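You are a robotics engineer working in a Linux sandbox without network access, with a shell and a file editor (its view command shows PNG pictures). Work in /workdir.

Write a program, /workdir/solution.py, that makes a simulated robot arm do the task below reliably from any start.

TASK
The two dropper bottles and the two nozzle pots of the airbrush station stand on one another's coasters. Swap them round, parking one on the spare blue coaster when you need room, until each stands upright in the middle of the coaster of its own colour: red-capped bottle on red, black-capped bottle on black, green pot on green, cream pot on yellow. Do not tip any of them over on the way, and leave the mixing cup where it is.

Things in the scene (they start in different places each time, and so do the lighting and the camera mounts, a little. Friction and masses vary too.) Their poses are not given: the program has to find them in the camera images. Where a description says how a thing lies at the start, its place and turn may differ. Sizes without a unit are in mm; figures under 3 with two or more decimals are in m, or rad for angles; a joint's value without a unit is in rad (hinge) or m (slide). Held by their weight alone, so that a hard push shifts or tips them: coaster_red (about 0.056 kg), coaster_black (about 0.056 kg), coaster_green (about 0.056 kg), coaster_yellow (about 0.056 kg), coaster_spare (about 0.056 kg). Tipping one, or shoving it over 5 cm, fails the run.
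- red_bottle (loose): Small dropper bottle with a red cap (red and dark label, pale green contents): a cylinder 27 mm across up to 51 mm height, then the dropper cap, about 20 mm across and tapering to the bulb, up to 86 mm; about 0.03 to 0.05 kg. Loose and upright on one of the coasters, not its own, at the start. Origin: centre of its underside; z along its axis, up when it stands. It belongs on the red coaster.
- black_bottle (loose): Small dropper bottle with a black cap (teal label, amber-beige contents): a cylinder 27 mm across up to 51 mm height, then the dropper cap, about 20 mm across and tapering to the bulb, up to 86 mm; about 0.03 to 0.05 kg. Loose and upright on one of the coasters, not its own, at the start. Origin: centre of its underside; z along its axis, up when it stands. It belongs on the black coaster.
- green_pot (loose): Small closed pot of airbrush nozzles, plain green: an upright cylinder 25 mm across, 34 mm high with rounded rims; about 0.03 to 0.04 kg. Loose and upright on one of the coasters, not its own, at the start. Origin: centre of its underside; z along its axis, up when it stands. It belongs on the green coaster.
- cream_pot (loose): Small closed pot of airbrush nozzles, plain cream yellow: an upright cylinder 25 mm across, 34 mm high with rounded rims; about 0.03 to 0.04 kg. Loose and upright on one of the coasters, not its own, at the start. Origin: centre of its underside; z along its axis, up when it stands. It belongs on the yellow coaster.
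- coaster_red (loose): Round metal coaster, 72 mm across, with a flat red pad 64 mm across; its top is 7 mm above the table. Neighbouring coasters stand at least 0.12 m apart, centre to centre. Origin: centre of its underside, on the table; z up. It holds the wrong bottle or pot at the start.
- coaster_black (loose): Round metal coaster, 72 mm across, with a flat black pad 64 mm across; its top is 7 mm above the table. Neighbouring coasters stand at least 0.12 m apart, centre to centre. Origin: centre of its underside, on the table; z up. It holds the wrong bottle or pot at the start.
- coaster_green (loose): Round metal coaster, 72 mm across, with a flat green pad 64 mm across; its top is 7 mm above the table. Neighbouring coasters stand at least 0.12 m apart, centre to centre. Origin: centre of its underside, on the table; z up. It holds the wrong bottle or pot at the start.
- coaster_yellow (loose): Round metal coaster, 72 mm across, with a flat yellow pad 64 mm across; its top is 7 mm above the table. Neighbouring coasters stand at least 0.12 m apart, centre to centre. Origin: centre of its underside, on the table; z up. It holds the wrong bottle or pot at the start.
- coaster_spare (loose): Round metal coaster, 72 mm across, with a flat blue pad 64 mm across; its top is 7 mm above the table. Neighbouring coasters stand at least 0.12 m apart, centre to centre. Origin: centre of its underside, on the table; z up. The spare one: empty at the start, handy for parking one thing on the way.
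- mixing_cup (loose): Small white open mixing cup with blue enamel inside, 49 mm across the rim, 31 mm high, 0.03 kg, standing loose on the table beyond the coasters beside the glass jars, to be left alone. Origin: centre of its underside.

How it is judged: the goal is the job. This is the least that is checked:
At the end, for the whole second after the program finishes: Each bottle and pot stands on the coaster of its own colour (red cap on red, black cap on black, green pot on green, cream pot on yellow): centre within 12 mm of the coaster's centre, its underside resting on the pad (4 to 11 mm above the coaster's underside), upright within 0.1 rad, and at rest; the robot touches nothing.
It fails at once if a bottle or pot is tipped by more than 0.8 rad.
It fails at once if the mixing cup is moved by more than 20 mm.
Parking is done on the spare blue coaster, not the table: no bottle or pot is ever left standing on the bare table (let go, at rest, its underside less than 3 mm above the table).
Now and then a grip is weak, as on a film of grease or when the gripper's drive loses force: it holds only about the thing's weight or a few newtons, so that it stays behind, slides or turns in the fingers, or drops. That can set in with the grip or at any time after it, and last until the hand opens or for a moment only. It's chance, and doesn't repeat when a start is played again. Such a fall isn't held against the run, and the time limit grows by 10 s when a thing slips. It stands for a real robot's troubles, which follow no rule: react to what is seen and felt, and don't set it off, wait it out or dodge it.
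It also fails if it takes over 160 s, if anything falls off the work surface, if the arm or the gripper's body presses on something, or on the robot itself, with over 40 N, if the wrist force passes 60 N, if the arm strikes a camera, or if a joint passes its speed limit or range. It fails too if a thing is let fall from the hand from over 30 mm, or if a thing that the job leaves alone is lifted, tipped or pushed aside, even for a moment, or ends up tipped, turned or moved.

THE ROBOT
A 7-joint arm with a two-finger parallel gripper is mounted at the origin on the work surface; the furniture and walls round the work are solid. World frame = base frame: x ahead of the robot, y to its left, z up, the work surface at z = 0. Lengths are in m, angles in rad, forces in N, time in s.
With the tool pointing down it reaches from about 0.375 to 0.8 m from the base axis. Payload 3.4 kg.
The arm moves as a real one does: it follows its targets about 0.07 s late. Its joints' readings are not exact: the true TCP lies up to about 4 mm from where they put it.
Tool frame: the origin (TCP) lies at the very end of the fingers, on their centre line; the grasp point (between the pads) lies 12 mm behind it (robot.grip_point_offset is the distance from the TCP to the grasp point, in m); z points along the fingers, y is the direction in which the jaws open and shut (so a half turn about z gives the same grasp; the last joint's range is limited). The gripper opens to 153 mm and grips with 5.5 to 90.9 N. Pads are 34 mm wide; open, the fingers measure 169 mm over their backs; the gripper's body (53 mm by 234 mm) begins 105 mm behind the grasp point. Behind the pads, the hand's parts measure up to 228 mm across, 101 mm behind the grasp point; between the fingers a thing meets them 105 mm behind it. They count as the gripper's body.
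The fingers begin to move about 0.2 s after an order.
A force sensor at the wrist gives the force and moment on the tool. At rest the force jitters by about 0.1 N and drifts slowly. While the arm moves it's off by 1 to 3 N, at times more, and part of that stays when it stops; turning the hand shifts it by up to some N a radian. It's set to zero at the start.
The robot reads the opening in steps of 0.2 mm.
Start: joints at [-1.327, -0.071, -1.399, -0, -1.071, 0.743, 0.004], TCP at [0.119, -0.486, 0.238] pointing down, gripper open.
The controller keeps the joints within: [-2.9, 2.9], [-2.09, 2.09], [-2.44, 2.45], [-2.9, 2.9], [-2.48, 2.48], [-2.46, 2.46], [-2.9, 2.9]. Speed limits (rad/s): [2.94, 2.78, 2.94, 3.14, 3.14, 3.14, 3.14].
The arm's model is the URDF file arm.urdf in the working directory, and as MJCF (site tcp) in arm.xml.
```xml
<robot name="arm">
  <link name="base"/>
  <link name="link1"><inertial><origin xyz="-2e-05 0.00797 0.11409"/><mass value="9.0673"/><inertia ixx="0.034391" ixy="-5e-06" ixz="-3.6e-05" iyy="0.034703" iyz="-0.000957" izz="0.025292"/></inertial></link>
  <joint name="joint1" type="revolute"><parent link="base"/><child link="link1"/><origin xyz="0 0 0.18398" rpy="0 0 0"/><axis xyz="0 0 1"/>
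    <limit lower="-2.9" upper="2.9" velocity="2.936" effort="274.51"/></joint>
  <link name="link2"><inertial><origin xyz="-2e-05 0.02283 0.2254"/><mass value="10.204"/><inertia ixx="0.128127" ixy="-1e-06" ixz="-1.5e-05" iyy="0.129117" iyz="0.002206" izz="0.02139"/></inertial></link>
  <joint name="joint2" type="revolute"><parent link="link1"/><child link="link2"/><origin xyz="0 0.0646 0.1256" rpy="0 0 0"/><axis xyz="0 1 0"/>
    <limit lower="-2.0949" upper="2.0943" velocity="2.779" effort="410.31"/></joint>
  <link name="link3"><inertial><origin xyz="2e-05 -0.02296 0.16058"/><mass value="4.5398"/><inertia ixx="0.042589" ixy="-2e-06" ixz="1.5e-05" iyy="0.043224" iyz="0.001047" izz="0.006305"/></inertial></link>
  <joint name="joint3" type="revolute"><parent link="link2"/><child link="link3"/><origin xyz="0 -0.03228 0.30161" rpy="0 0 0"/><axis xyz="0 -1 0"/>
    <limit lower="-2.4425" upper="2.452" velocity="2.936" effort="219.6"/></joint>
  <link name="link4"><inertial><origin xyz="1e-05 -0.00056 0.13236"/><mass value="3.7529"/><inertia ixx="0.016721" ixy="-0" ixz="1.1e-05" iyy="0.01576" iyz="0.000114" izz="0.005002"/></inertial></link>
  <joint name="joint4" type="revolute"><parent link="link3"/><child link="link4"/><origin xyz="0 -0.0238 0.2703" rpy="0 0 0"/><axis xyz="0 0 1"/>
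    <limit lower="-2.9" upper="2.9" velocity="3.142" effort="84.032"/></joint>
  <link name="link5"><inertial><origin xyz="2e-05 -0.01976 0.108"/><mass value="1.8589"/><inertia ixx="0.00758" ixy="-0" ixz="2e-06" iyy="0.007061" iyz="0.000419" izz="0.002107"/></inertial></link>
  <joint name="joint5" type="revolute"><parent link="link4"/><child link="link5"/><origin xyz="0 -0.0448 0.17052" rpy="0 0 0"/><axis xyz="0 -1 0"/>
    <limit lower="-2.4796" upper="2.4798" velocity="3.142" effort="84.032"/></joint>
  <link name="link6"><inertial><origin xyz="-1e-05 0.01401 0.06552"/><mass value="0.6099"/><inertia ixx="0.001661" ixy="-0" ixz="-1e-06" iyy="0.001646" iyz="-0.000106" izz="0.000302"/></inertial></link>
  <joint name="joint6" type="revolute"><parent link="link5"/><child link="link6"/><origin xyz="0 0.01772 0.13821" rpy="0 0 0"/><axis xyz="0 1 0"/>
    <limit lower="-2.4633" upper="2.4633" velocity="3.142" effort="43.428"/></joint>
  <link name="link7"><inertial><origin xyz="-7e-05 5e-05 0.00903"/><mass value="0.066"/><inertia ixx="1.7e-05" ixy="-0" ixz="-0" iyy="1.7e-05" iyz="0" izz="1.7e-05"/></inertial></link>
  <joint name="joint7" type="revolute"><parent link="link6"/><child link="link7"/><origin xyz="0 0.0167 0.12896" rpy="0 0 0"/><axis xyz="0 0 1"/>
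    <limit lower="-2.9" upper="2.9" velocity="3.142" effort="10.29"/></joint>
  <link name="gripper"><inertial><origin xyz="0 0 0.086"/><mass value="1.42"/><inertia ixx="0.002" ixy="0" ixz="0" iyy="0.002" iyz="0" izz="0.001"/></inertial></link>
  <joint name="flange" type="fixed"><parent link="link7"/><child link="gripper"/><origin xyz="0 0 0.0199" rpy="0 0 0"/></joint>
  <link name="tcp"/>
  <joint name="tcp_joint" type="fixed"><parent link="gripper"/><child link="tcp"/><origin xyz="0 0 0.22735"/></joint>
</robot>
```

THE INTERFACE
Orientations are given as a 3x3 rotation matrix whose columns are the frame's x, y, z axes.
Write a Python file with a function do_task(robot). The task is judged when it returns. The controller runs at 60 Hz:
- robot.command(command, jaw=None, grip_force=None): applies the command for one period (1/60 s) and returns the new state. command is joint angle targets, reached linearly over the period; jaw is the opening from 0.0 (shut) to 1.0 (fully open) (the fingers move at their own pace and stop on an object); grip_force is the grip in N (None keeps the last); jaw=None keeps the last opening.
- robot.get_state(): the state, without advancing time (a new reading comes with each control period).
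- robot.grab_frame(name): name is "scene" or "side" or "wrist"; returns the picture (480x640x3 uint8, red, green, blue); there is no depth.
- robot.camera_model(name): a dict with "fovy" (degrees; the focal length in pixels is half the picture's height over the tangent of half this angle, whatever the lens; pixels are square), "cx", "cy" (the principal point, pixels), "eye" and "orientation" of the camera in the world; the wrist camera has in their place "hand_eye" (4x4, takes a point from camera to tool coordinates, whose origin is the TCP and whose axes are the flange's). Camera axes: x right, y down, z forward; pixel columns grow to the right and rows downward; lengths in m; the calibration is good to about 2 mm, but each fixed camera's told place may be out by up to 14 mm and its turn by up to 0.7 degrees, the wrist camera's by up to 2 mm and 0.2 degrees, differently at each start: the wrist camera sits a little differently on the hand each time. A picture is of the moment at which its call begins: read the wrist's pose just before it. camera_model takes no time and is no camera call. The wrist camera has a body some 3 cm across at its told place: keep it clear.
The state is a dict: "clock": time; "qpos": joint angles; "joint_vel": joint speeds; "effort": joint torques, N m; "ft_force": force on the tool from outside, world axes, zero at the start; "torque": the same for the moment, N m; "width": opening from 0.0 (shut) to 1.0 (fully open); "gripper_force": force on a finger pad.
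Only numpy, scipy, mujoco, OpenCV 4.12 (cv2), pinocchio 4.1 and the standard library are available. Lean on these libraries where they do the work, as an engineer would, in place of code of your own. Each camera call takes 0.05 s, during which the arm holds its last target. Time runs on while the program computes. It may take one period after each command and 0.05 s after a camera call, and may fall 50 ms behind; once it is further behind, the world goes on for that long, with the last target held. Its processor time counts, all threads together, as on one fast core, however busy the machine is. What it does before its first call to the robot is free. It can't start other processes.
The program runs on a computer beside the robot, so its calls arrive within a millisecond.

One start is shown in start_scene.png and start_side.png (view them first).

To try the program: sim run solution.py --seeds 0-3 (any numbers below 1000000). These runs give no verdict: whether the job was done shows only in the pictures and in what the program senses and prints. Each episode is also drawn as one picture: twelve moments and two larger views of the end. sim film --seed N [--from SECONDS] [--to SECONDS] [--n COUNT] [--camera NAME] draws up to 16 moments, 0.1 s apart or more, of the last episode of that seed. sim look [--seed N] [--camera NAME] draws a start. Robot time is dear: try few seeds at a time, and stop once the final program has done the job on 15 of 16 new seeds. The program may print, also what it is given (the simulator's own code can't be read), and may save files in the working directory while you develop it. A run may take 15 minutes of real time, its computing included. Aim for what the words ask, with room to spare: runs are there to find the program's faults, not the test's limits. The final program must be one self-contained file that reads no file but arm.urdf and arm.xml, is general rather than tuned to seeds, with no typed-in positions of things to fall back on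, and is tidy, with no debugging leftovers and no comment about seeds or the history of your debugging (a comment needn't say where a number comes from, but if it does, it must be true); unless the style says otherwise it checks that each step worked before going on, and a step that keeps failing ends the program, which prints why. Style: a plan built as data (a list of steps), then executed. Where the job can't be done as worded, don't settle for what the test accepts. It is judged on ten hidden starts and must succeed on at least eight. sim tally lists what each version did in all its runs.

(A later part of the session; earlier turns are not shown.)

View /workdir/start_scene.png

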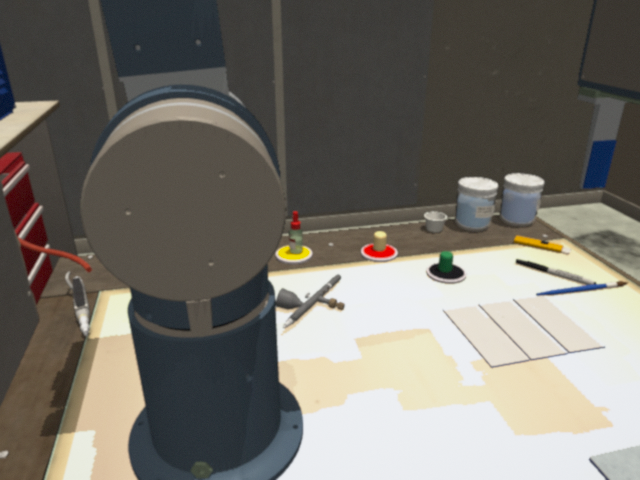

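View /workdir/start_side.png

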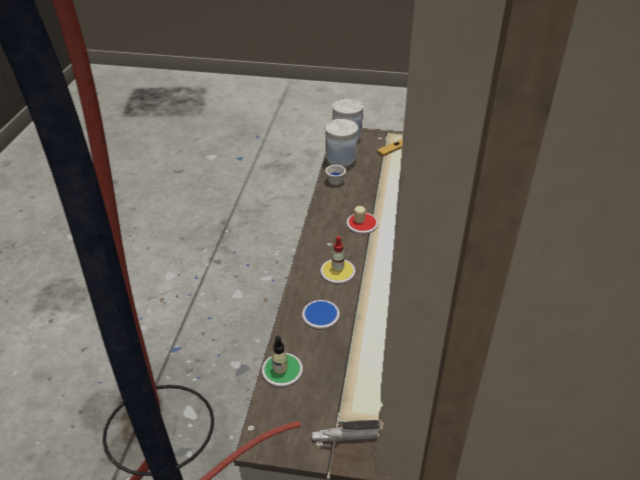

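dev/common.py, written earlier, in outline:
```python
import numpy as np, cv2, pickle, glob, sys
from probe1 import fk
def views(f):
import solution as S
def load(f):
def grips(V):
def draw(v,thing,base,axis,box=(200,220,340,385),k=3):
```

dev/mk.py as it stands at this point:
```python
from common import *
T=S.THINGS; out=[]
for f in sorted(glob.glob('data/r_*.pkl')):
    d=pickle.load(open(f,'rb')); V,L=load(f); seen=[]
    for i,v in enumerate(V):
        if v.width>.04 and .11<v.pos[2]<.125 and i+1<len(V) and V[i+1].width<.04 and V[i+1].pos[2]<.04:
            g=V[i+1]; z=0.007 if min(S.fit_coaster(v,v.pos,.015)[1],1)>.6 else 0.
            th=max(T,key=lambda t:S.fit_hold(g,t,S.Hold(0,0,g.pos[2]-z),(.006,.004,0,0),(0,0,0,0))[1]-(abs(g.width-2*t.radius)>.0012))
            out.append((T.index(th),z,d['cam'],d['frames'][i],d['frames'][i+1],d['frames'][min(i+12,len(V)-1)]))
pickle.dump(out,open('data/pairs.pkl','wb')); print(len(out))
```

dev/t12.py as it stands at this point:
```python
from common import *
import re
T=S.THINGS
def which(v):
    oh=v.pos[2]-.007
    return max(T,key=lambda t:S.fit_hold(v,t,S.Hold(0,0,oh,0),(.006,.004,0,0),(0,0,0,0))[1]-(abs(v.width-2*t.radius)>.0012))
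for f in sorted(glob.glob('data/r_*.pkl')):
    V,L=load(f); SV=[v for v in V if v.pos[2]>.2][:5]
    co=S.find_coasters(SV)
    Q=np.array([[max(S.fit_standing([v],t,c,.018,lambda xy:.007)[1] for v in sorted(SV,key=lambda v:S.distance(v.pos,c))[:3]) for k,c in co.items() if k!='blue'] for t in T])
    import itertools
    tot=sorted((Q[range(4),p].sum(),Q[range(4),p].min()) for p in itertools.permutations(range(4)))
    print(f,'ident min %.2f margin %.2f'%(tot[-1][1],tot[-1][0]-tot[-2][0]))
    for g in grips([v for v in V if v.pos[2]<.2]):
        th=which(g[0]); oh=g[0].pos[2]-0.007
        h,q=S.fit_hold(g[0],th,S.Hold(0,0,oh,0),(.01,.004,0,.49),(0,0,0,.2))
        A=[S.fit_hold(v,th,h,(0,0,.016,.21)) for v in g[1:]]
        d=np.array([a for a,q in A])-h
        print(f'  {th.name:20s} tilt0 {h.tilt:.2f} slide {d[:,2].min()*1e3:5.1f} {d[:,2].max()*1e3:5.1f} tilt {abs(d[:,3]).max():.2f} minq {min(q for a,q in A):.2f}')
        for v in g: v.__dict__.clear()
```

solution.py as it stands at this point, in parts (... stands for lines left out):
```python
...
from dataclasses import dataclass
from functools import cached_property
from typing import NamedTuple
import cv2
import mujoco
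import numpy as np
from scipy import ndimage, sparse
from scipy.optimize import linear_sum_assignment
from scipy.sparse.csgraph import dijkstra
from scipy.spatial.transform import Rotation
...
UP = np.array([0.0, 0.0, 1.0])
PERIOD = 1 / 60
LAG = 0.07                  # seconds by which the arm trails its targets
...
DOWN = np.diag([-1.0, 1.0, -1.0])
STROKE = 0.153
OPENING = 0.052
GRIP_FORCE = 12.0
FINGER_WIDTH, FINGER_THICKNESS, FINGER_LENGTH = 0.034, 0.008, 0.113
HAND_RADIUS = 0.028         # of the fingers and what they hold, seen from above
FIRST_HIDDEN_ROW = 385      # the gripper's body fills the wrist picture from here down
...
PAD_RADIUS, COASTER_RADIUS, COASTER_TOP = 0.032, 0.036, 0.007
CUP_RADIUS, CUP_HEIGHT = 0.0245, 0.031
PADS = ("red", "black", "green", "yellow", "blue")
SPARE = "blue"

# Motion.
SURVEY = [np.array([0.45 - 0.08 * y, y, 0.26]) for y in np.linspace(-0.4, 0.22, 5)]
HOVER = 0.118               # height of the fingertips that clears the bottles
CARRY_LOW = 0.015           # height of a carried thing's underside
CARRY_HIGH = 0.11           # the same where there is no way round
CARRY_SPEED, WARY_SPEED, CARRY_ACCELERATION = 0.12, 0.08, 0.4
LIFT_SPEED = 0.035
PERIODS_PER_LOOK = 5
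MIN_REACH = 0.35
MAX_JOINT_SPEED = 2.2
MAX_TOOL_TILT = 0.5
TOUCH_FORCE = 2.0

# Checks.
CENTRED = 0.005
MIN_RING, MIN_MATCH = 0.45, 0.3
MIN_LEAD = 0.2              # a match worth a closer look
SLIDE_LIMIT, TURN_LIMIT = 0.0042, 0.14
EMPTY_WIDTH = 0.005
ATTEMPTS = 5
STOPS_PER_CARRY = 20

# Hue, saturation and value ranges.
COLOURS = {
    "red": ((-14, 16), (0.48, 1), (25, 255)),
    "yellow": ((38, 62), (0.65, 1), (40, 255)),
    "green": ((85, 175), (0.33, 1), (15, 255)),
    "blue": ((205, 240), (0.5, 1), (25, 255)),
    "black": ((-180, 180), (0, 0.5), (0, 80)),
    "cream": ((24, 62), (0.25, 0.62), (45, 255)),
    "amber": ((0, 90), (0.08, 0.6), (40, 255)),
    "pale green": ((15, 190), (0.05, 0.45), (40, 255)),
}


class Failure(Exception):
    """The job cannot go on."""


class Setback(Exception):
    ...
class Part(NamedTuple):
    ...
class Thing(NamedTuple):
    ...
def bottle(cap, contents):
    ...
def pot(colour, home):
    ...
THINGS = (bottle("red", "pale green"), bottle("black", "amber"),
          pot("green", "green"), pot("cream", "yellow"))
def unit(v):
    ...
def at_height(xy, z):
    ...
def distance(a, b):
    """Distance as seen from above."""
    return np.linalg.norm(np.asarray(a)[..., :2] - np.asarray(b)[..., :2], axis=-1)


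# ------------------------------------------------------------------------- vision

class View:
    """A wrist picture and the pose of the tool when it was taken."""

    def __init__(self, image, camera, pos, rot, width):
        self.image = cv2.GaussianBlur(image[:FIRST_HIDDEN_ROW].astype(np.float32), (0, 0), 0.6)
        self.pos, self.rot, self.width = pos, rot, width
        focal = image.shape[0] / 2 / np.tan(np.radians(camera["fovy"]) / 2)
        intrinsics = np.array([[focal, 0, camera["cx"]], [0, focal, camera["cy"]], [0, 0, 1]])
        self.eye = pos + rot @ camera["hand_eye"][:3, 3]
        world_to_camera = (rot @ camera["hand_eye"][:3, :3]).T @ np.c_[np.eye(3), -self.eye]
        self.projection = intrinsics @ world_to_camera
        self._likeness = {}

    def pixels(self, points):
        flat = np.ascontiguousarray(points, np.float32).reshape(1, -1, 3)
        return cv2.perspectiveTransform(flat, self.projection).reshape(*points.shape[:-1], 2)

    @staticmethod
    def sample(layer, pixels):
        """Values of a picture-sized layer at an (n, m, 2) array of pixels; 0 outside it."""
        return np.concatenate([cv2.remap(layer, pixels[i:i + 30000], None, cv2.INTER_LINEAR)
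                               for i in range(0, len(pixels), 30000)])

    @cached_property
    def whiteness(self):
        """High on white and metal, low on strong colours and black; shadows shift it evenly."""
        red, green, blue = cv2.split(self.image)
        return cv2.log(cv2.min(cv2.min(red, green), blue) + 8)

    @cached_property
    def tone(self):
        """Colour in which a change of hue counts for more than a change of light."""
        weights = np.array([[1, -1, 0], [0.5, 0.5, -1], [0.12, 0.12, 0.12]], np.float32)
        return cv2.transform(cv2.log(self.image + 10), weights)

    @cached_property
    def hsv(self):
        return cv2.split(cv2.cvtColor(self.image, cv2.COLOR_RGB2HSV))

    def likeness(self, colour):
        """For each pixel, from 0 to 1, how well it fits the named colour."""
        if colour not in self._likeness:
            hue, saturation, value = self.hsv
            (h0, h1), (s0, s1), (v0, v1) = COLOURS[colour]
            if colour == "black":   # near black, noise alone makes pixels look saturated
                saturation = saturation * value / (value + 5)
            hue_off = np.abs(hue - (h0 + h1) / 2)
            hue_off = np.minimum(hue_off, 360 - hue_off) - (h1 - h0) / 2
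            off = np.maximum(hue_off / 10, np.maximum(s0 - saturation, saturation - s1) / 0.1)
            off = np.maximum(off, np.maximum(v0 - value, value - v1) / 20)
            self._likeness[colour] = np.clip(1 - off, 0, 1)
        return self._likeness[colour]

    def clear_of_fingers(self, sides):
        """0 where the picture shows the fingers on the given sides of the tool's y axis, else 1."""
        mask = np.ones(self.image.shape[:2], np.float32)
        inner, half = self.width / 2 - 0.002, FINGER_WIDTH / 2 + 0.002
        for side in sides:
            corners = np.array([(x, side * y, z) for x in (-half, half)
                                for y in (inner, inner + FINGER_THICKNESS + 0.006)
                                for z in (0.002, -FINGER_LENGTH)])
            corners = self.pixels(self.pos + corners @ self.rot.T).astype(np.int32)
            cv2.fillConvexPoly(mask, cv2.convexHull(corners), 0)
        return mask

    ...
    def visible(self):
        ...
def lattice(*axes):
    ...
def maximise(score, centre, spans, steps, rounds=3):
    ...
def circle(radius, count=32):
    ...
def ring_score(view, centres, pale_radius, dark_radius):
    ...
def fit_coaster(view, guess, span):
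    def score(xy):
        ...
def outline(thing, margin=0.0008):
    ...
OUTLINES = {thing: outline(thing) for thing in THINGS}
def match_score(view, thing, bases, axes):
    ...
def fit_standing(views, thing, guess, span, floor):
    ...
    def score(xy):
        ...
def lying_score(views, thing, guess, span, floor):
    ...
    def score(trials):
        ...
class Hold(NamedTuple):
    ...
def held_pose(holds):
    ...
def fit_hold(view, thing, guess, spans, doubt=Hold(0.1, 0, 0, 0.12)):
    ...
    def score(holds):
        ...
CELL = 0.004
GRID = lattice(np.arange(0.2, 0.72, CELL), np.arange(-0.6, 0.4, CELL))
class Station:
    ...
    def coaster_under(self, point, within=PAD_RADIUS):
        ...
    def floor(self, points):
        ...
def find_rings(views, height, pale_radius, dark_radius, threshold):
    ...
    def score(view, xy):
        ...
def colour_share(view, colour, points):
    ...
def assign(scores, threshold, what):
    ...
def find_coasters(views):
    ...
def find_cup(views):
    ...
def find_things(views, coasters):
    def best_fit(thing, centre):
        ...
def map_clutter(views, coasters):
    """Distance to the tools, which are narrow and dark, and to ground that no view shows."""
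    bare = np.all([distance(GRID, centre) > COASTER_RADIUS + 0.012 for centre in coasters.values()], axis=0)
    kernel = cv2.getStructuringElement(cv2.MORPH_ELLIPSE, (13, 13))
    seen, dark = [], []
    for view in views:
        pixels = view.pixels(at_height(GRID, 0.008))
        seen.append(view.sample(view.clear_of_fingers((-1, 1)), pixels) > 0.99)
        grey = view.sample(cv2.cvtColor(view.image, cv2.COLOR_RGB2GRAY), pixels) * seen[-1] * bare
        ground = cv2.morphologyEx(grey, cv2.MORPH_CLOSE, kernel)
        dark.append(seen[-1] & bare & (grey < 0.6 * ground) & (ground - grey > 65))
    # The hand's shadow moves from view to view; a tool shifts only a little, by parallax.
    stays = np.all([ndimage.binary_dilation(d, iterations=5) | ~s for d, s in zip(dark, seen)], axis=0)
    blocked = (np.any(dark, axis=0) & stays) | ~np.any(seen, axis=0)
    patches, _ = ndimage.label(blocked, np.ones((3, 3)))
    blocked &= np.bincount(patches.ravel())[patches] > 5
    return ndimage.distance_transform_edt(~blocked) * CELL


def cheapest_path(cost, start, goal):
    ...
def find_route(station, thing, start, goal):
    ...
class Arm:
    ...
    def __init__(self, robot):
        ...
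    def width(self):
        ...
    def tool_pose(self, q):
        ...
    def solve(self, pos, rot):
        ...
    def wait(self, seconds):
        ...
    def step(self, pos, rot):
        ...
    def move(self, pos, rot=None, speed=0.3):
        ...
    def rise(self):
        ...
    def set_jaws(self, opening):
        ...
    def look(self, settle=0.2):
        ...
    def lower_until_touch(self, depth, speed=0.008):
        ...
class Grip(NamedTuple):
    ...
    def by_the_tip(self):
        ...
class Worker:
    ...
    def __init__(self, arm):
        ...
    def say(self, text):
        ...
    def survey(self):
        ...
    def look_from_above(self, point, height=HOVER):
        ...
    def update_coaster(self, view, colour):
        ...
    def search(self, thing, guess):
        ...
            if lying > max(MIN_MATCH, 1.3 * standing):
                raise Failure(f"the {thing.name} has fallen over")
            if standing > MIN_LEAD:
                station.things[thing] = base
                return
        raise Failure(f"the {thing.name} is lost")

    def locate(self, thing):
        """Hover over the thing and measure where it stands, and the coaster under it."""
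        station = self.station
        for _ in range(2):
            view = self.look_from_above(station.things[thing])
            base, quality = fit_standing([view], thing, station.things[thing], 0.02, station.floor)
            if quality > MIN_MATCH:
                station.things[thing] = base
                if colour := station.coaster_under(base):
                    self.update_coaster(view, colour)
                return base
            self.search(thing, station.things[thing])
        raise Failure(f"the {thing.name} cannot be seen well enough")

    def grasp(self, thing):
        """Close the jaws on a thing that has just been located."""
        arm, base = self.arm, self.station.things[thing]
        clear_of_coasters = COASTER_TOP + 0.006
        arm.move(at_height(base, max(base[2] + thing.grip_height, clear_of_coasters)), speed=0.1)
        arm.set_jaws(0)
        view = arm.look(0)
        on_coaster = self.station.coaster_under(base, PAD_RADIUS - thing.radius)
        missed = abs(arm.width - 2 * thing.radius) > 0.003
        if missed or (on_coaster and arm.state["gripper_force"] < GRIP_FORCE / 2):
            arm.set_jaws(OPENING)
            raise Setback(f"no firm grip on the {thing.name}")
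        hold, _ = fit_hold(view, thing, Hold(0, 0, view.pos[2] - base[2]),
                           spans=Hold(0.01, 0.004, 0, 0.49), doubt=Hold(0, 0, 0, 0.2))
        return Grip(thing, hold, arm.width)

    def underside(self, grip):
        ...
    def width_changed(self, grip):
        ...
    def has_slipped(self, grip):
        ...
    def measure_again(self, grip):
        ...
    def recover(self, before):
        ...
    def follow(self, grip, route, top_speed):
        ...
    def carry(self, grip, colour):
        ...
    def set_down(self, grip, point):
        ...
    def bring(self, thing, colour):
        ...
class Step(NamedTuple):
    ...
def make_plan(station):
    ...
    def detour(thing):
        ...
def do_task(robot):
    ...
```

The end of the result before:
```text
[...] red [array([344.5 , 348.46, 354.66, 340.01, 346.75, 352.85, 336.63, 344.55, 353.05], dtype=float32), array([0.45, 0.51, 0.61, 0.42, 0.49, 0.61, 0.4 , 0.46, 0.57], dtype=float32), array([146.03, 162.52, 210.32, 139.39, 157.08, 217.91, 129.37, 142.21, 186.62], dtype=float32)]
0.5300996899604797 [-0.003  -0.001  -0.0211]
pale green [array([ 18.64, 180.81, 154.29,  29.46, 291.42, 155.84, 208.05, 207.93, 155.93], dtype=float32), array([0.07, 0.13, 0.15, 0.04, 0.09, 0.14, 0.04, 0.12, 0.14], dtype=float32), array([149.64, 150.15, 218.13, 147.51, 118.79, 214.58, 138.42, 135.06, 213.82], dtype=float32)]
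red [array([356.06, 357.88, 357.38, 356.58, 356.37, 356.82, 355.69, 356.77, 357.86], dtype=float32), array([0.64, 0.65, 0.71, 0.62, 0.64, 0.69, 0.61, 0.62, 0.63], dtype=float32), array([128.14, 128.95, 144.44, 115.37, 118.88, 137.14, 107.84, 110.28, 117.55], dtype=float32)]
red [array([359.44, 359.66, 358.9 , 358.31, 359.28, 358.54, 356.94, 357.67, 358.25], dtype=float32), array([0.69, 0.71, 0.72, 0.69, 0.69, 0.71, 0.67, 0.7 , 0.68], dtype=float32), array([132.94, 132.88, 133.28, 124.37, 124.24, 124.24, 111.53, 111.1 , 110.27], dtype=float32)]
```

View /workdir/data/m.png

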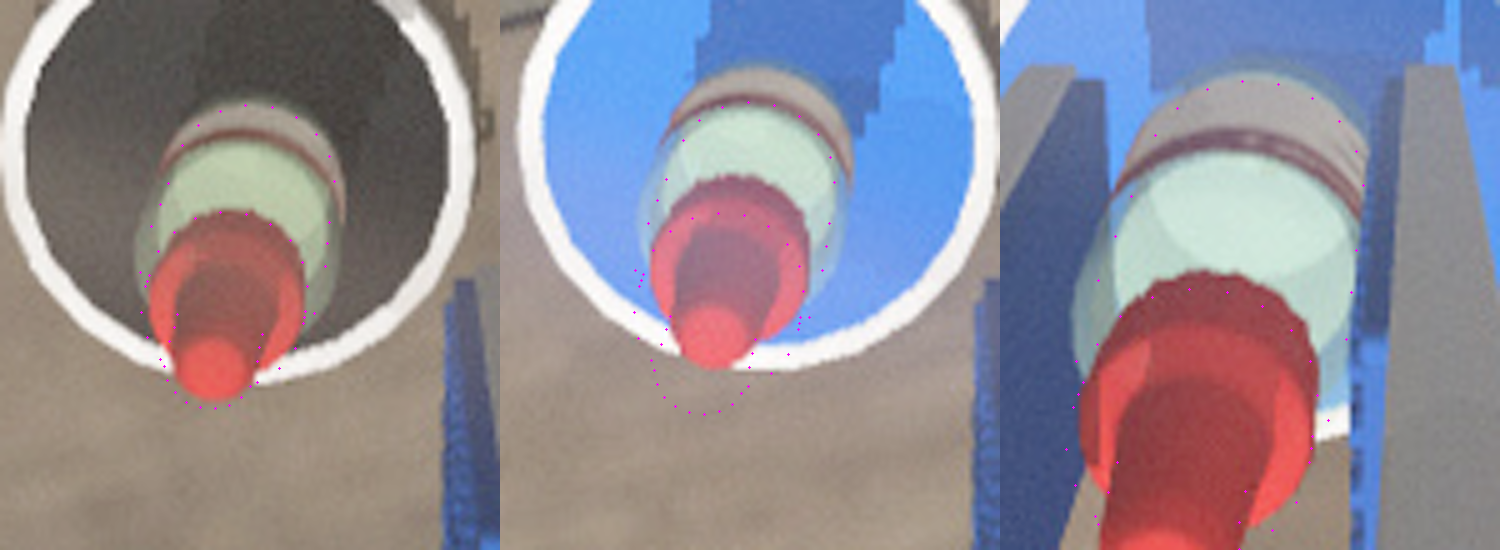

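```bash
cd /workdir; cat > dev/t20.py <<'E'
from common import *
fs=sorted(glob.glob('data/r_*.pkl')); ims=[]
V,L=load(fs[-1]); H=[v for v in V[5:] if v.width>.04 and v.pos[2]<.13]
V9=load('data/r_1799220125103.pkl')[0]
for v in (H[1],V[1],V9[-5]):
    I=v.image; ims.append(v.raw[:385])
    for sg in (12,30):
        B=cv2.GaussianBlur(I,(0,0),sg); k=np.quantile((cv2.blur(I,(3,3))/(B+1)),0.002); print(sg,k)
        ims.append(np.clip((I-k*B)/(1-k),0,255).astype(np.uint8))
sheet(ims,3)
I=H[1].image
for y in (215,250,300,340): print(y,I[y,120:460:14].astype(int).T)
E
python dev/t20.py
```

View /workdir/data/m.png

```text
12 0.28578544
30 0.23145953
12 0.32017925
30 0.261259
12 0.3812638
30 0.31515488
215 [[140 135 132 127 117 115 116 116  73 173  61  53  50  49  69 120 135  91  88  87  82  85  89  90  88]
 [125 127 123 120 110 108 110 108  67 203 139  95  91  93 140 106 118  79  76  76  72  76  79  78  76]
 [102 109 106 104  94  95  96  97  67 244 241 182 180 182 238  91 102  68  65  64  61  63  67  67  63]]
250 [[137 138 135 131 130 130 138 142 139  95 120 141 146  74  63 136  82  87  88  88  87  86  76  93  82]
 [121 121 118 114 113 114 121 127 125 141 158  77 117 128 127 124  73  77  76  78  75  74  66  81  71]
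 [105 103 100  96  97 101 113 121 124 233 211  98 124 232 233 115  70  69  66  66  61  62  56  69  59]]
300 [[ 52 245 129 130 103  39  38  44 128 130 139 136 133 131 125  51 104  83  81  80  77  74  81  81  77]
 [ 50 244 113 112 102  51  52  54 111 112 120 118 116 113 109  70 102  74  72  71  67  64  69  69  67]
 [ 51 240  92  90 100  85  91  96  95  97 106 103 100  99  94 123 103  67  63  62  57  54  56  55  52]]
340 [[137  98 100 109 102  36  35 135 116 139 133 134 130 143 130  44  99  97  77  74  75  79  79  73 194]
 [119  97  99 108 103  51  48 115 103 122 117 117 113 122 113  79  98  97  71  64  66  69  69  66 160]
 [101  95  97 104 105  90  90 101  87 104  98  98  95 103  96 153  97  97  61  55  55  59  58  50  29]]
```

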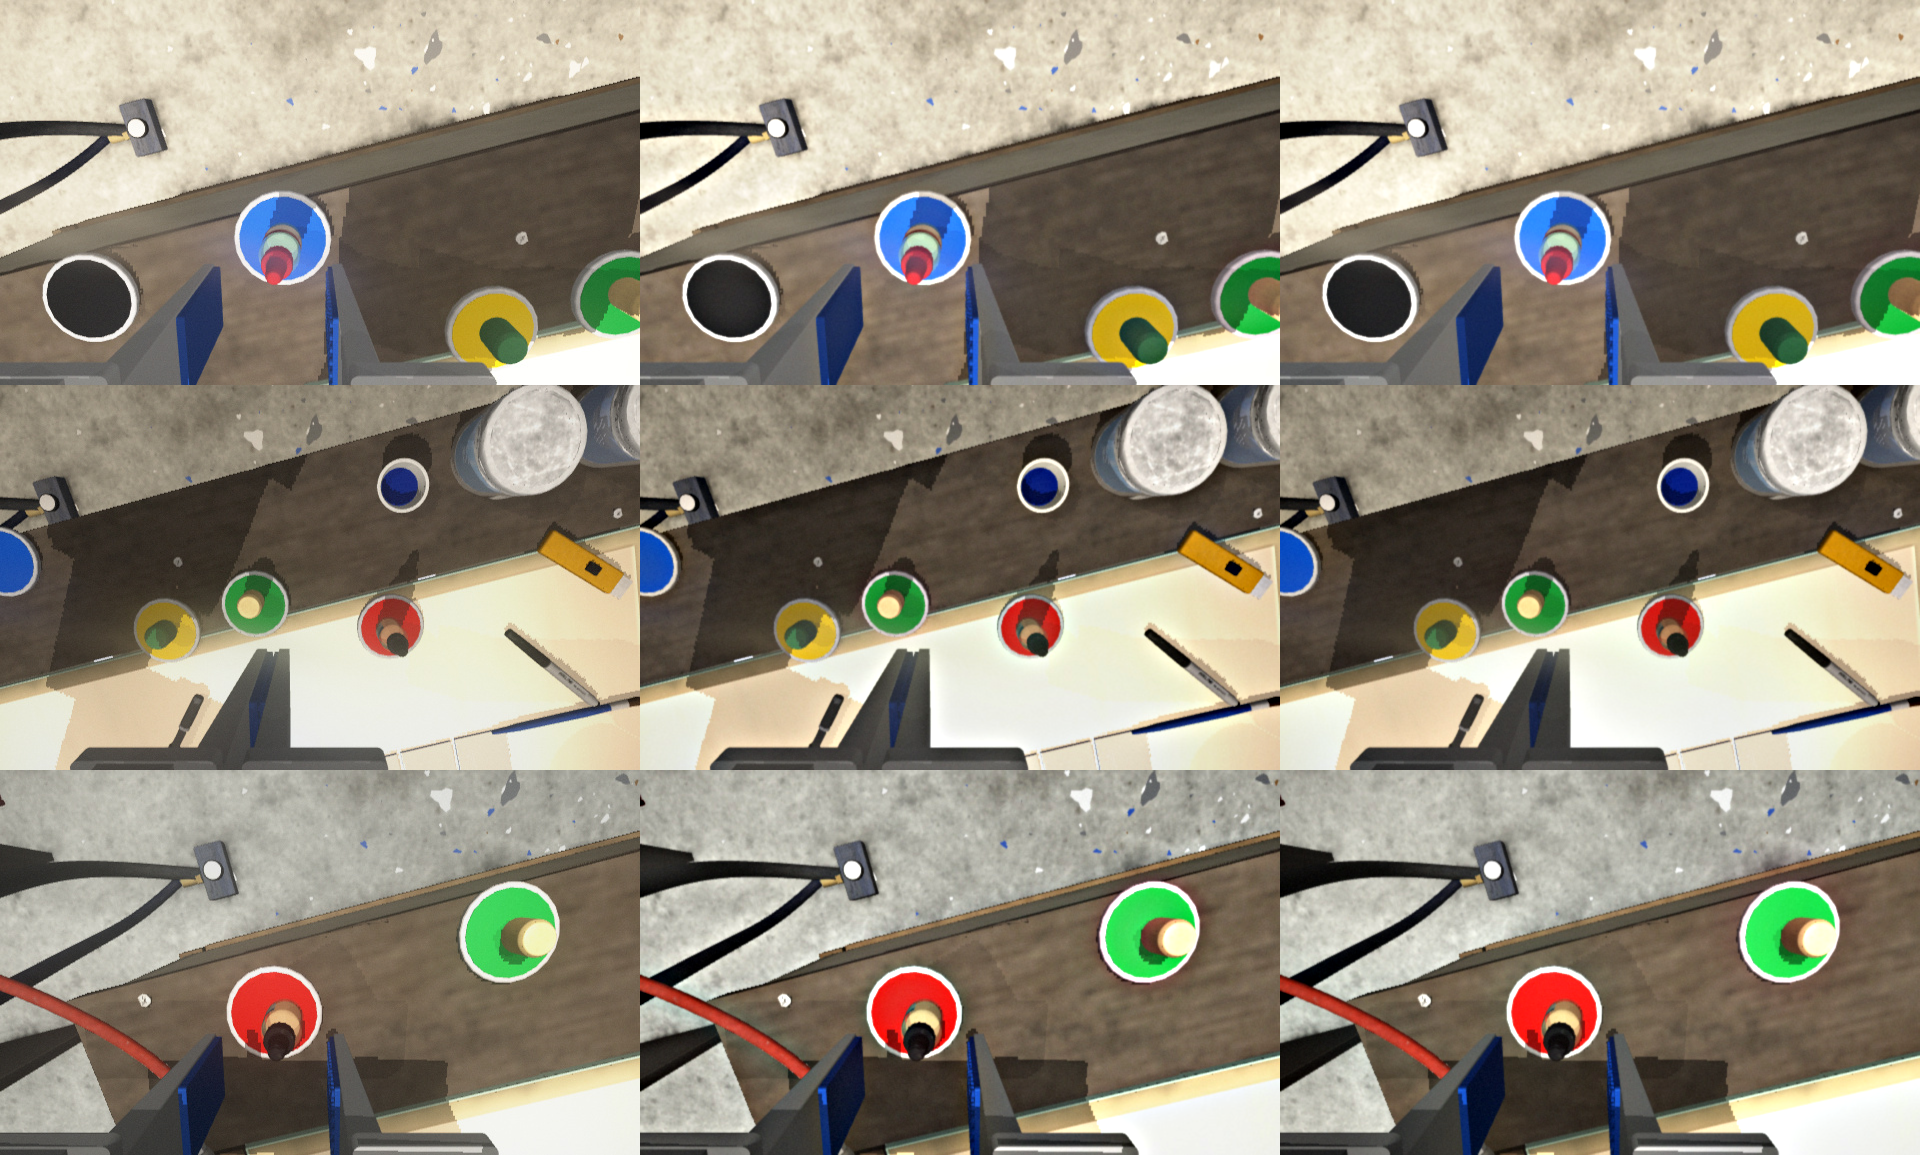

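```bash
cd /workdir; python dev/mk.py; cat > dev/t21.py <<'E'
from common import *
import time
T=S.THINGS
P=pickle.load(open('data/pairs.pkl','rb'))
def mkv(cam,fr,a,sg):
    st,j=fr; im=np.zeros((480,640,3),np.float32); J=cv2.imdecode(j,1)[...,::-1].astype(np.float32)
    im[:385]=(1-a)*J+a*cv2.resize(cv2.GaussianBlur(cv2.resize(J,(160,96),interpolation=cv2.INTER_AREA),(0,0),sg/4),(640,385))
    return S.View(im.astype(np.uint8),cam,*fk(st['qpos']),st['width']*S.STROKE)
ref={}
for a,sg in((0,10),(.3,15),(.3,40),(.5,30)):
    R={k:[] for k in range(4)}
    for n,(k,z,c,f1,f2,_) in enumerate(P):
        v,g=mkv(c,f1,a,sg),mkv(c,f2,a,sg); th=T[k]
        b,q=S.fit_standing([v],th,v.pos,.02,lambda xy:z); ref.setdefault(n,b)
        h,qh=S.fit_hold(g,th,S.Hold(0,0,g.pos[2]-z),(.006,.004,0,0),(0,0,0,0))
        xy=S.lattice(*[np.arange(-.03,.03,.002)]*2).reshape(-1,2); xy=xy[np.linalg.norm(xy,axis=1)>.004]+b[:2]
        R[k].append((q,qh,S.distance(b,ref[n])*1e3,q-S.match_score(v,th,S.at_height(xy,z),S.UP).max()))
    print(a,sg,' | '.join('q %.2f hand %.2f err %.1f gap %.2f'%(r[:,0].min(),r[:,1].min(),r[:,2].max(),r[:,3].min()) for r in map(np.array,R.values())))
V,L=load(sorted(glob.glob('data/r_*.pkl'))[-1]); v=[v for v in V[5:] if v.width>.04 and v.pos[2]<.13][1]; b,q=S.fit_standing([v],T[0],v.pos,.02,lambda xy:.007); print('106',b-v.pos,q)
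E
python dev/t21.py; python - <<'E'
s=open('solution.py').read()
def rep(a,b):
    global s
    assert s.count(a)==1,(a,s.count(a)); s=s.replace(a,b)
def between(a,b,new):
    global s
    i=s.index(a); j=s.index(b,i) if b else len(s); s=s[:i]+new+s[j:]
between('    @cached_property\n    def hsv','    def clear_of_fingers','''    @cached_property
    def hsv_variants(self):
        """The picture as it is, and with the haze taken out that a smear on the lens would add."""
        haze = cv2.stackBlur(self.image, (121, 121))
        cleared = np.clip((self.image - HAZE * haze) / (1 - HAZE), 0, 255)
        return [cv2.split(cv2.cvtColor(image, cv2.COLOR_RGB2HSV)) for image in (self.image, cleared)]

    def likeness(self, colour):
        """For each pixel, from 0 to 1, how well it fits the named colour."""
        if colour not in self._likeness:
            self._likeness[colour] = np.maximum(*(colour_fit(colour, *hsv) for hsv in self.hsv_variants))
        return self._likeness[colour]

''')
rep('class View:','''def colour_fit(colour, hue, saturation, value):
    """1 within the colour's ranges, fading to 0 a little outside them."""
    (h0, h1), (s0, s1), (v0, v1) = COLOURS[colour]
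    if colour == "black":   # near black, noise alone makes pixels look saturated
        saturation = saturation * value / (value + 5)
    hue_off = np.abs(hue - (h0 + h1) / 2)
    hue_off = np.minimum(hue_off, 360 - hue_off) - (h1 - h0) / 2
    off = np.maximum(hue_off / 10, np.maximum(s0 - saturation, saturation - s1) / 0.1)
    off = np.maximum(off, np.maximum(v0 - value, value - v1) / 20)
    return np.clip(1 - off, 0, 1)


class View:''')
rep('''(40, 255)),
}
''','''(40, 255)),
}
HAZE = 0.35                 # share of a pixel's light that a smear on the lens may take from round about
''')
rep('"red": ((-14, 16), (0.48, 1)','"red": ((-22, 16), (0.45, 1)')
rep('"pale green": ((15, 190), (0.05, 0.45)','"pale green": ((15, 215), (0.03, 0.45)')
open('solution.py','w').write(s)
E
echo; python dev/t21.py
```

```text
94
0 10 q 0.31 hand 0.47 err 0.0 gap 0.10 | q 0.47 hand 0.66 err 0.0 gap 0.20 | q 0.78 hand 0.78 err 0.0 gap 0.38 | q 0.51 hand 0.69 err 0.0 gap 0.20
0.3 15 q 0.12 hand 0.40 err 3.4 gap 0.04 | q 0.37 hand 0.55 err 1.1 gap 0.14 | q 0.28 hand 0.68 err 6.7 gap -0.05 | q 0.09 hand 0.62 err 5.4 gap -0.06
0.3 40 q 0.12 hand 0.39 err 2.7 gap 0.02 | q 0.36 hand 0.52 err 1.1 gap 0.16 | q 0.24 hand 0.57 err 6.2 gap 0.07 | q 0.38 hand 0.60 err 1.8 gap 0.17
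0.5 30 q 0.02 hand 0.26 err 5.4 gap 0.01 | q 0.13 hand 0.38 err 15.4 gap -0.03 | q 0.01 hand 0.22 err 10.4 gap 0.00 | q 0.00 hand 0.20 err 28.7 gap -0.03
106 [-0.0035  0.002  -0.1091] 0.3121669590473175

0 10 q 0.65 hand 0.74 err 0.0 gap 0.30 | q 0.47 hand 0.66 err 0.0 gap 0.20 | q 0.78 hand 0.78 err 0.0 gap 0.38 | q 0.51 hand 0.69 err 0.0 gap 0.20
0.3 15 q 0.53 hand 0.66 err 0.7 gap 0.26 | q 0.37 hand 0.55 err 0.7 gap 0.14 | q 0.66 hand 0.75 err 1.1 gap 0.33 | q 0.39 hand 0.62 err 1.5 gap 0.14
0.3 40 q 0.47 hand 0.61 err 0.7 gap 0.19 | q 0.36 hand 0.52 err 0.7 gap 0.16 | q 0.60 hand 0.72 err 1.1 gap 0.31 | q 0.38 hand 0.60 err 1.5 gap 0.16
0.5 30 q 0.18 hand 0.39 err 4.7 gap 0.03 | q 0.27 hand 0.41 err 1.1 gap 0.11 | q 0.23 hand 0.63 err 1.8 gap 0.03 | q 0.27 hand 0.51 err 2.1 gap 0.12
106 [ 0.001   0.0005 -0.1091] 0.8059622049331665
```

```bash
cd /workdir; python - <<'E'
s=open('solution.py').read()
def rep(a,b):
    global s
    assert s.count(a)==1,(a,s.count(a)); s=s.replace(a,b)
def between(a,b,new):
    global s
    i=s.index(a); j=s.index(b,i) if b else len(s); s=s[:i]+new+s[j:]
between('    def locate','    def grasp','''    def best_sighting(self, thing):
        """Look at a thing from above, and from further along the table while the match is poor."""
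        guess, sightings = self.station.things[thing], []
        for sidestep, height in VIEWPOINTS:
            view = self.look_from_above(guess - (0, np.copysign(sidestep, guess[1]), 0), height)
            base, quality = fit_standing([view], thing, guess, 0.02, self.station.floor)
            sightings.append((quality, base, view))
            if quality > GOOD_MATCH:
                break
        return max(sightings, key=lambda sighting: sighting[0])

    def locate(self, thing):
        """Measure where the thing stands, and the coaster under it."""
        quality, base, view = self.best_sighting(thing)
        if quality < MIN_MATCH:
            self.search(thing, self.station.things[thing])
            quality, base, view = self.best_sighting(thing)
        if quality < MIN_MATCH:
            raise Failure(f"the {thing.name} cannot be seen well enough")
        self.station.things[thing] = base
        if colour := self.station.coaster_under(base):
            self.update_coaster(view, colour)
        return base

''')
rep('''        clear_of_coasters = COASTER_TOP + 0.006
''','''        clear_of_coasters = COASTER_TOP + 0.006
        arm.move(at_height(base, HOVER))
''')
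rep('''MIN_RING, MIN_MATCH = 0.45, 0.3
MIN_LEAD = 0.2              # a match worth a closer look
''','''MIN_RING = 0.45
MIN_LEAD, MIN_MATCH, GOOD_MATCH = 0.2, 0.3, 0.45    # worth a closer look, usable, beyond doubt
''')
rep('CARRY_LOW = 0.015 ','VIEWPOINTS = ((0.0, HOVER), (0.07, 0.16), (0.13, 0.19))    # step aside, and height\nCARRY_LOW = 0.015 ')
rep('''    seen, dark = [], []
''','''    seen, dark, dim = [], [], []
''')
rep('''(ground - grey > 65))
''','''(ground - grey > 65))
        dim.append(seen[-1] & bare & (grey < 0.75 * ground) & (ground - grey > 50))
''')
rep('for d, s in zip(dark, seen)','for d, s in zip(dim, seen)')
open('solution.py','w').write(s)
E
python dev/t16.py; sed -i 's/for g in grips(\[v for v in V if v.pos\[2\]<.2\]):/for g in []:/' dev/t12.py; python dev/t12.py
```

View /workdir/data/m.png

```text
[ 0.3361 -0.3982  0.007 ] [0.5431 0.2454 0.007 ]
0 635 2.462271724272441
data/r_1799218953834.pkl ident min 0.69 margin 0.69
data/r_1799219002221.pkl ident min 0.81 margin 0.69
data/r_1799219003252.pkl ident min 0.81 margin 0.98
data/r_1799219816551.pkl ident min 0.81 margin 0.87
data/r_1799219833640.pkl ident min 0.81 margin 0.97
data/r_1799219866230.pkl ident min 0.80 margin 0.77
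data/r_1799219900826.pkl ident min 0.74 margin 0.83
data/r_1799220125103.pkl ident min 0.72 margin 0.87
data/r_1799220587144.pkl ident min 0.78 margin 0.83
data/r_1799220851888.pkl ident min 0.72 margin 0.87
data/r_1799221219407.pkl ident min 0.78 margin 0.83
data/r_1799221670546.pkl ident min 0.76 margin 0.92
data/r_1799221898813.pkl ident min 0.72 margin 0.87
data/r_1799222684156.pkl ident min 0.78 margin 0.84
data/r_1799223979385.pkl ident min 0.75 margin 0.98
```

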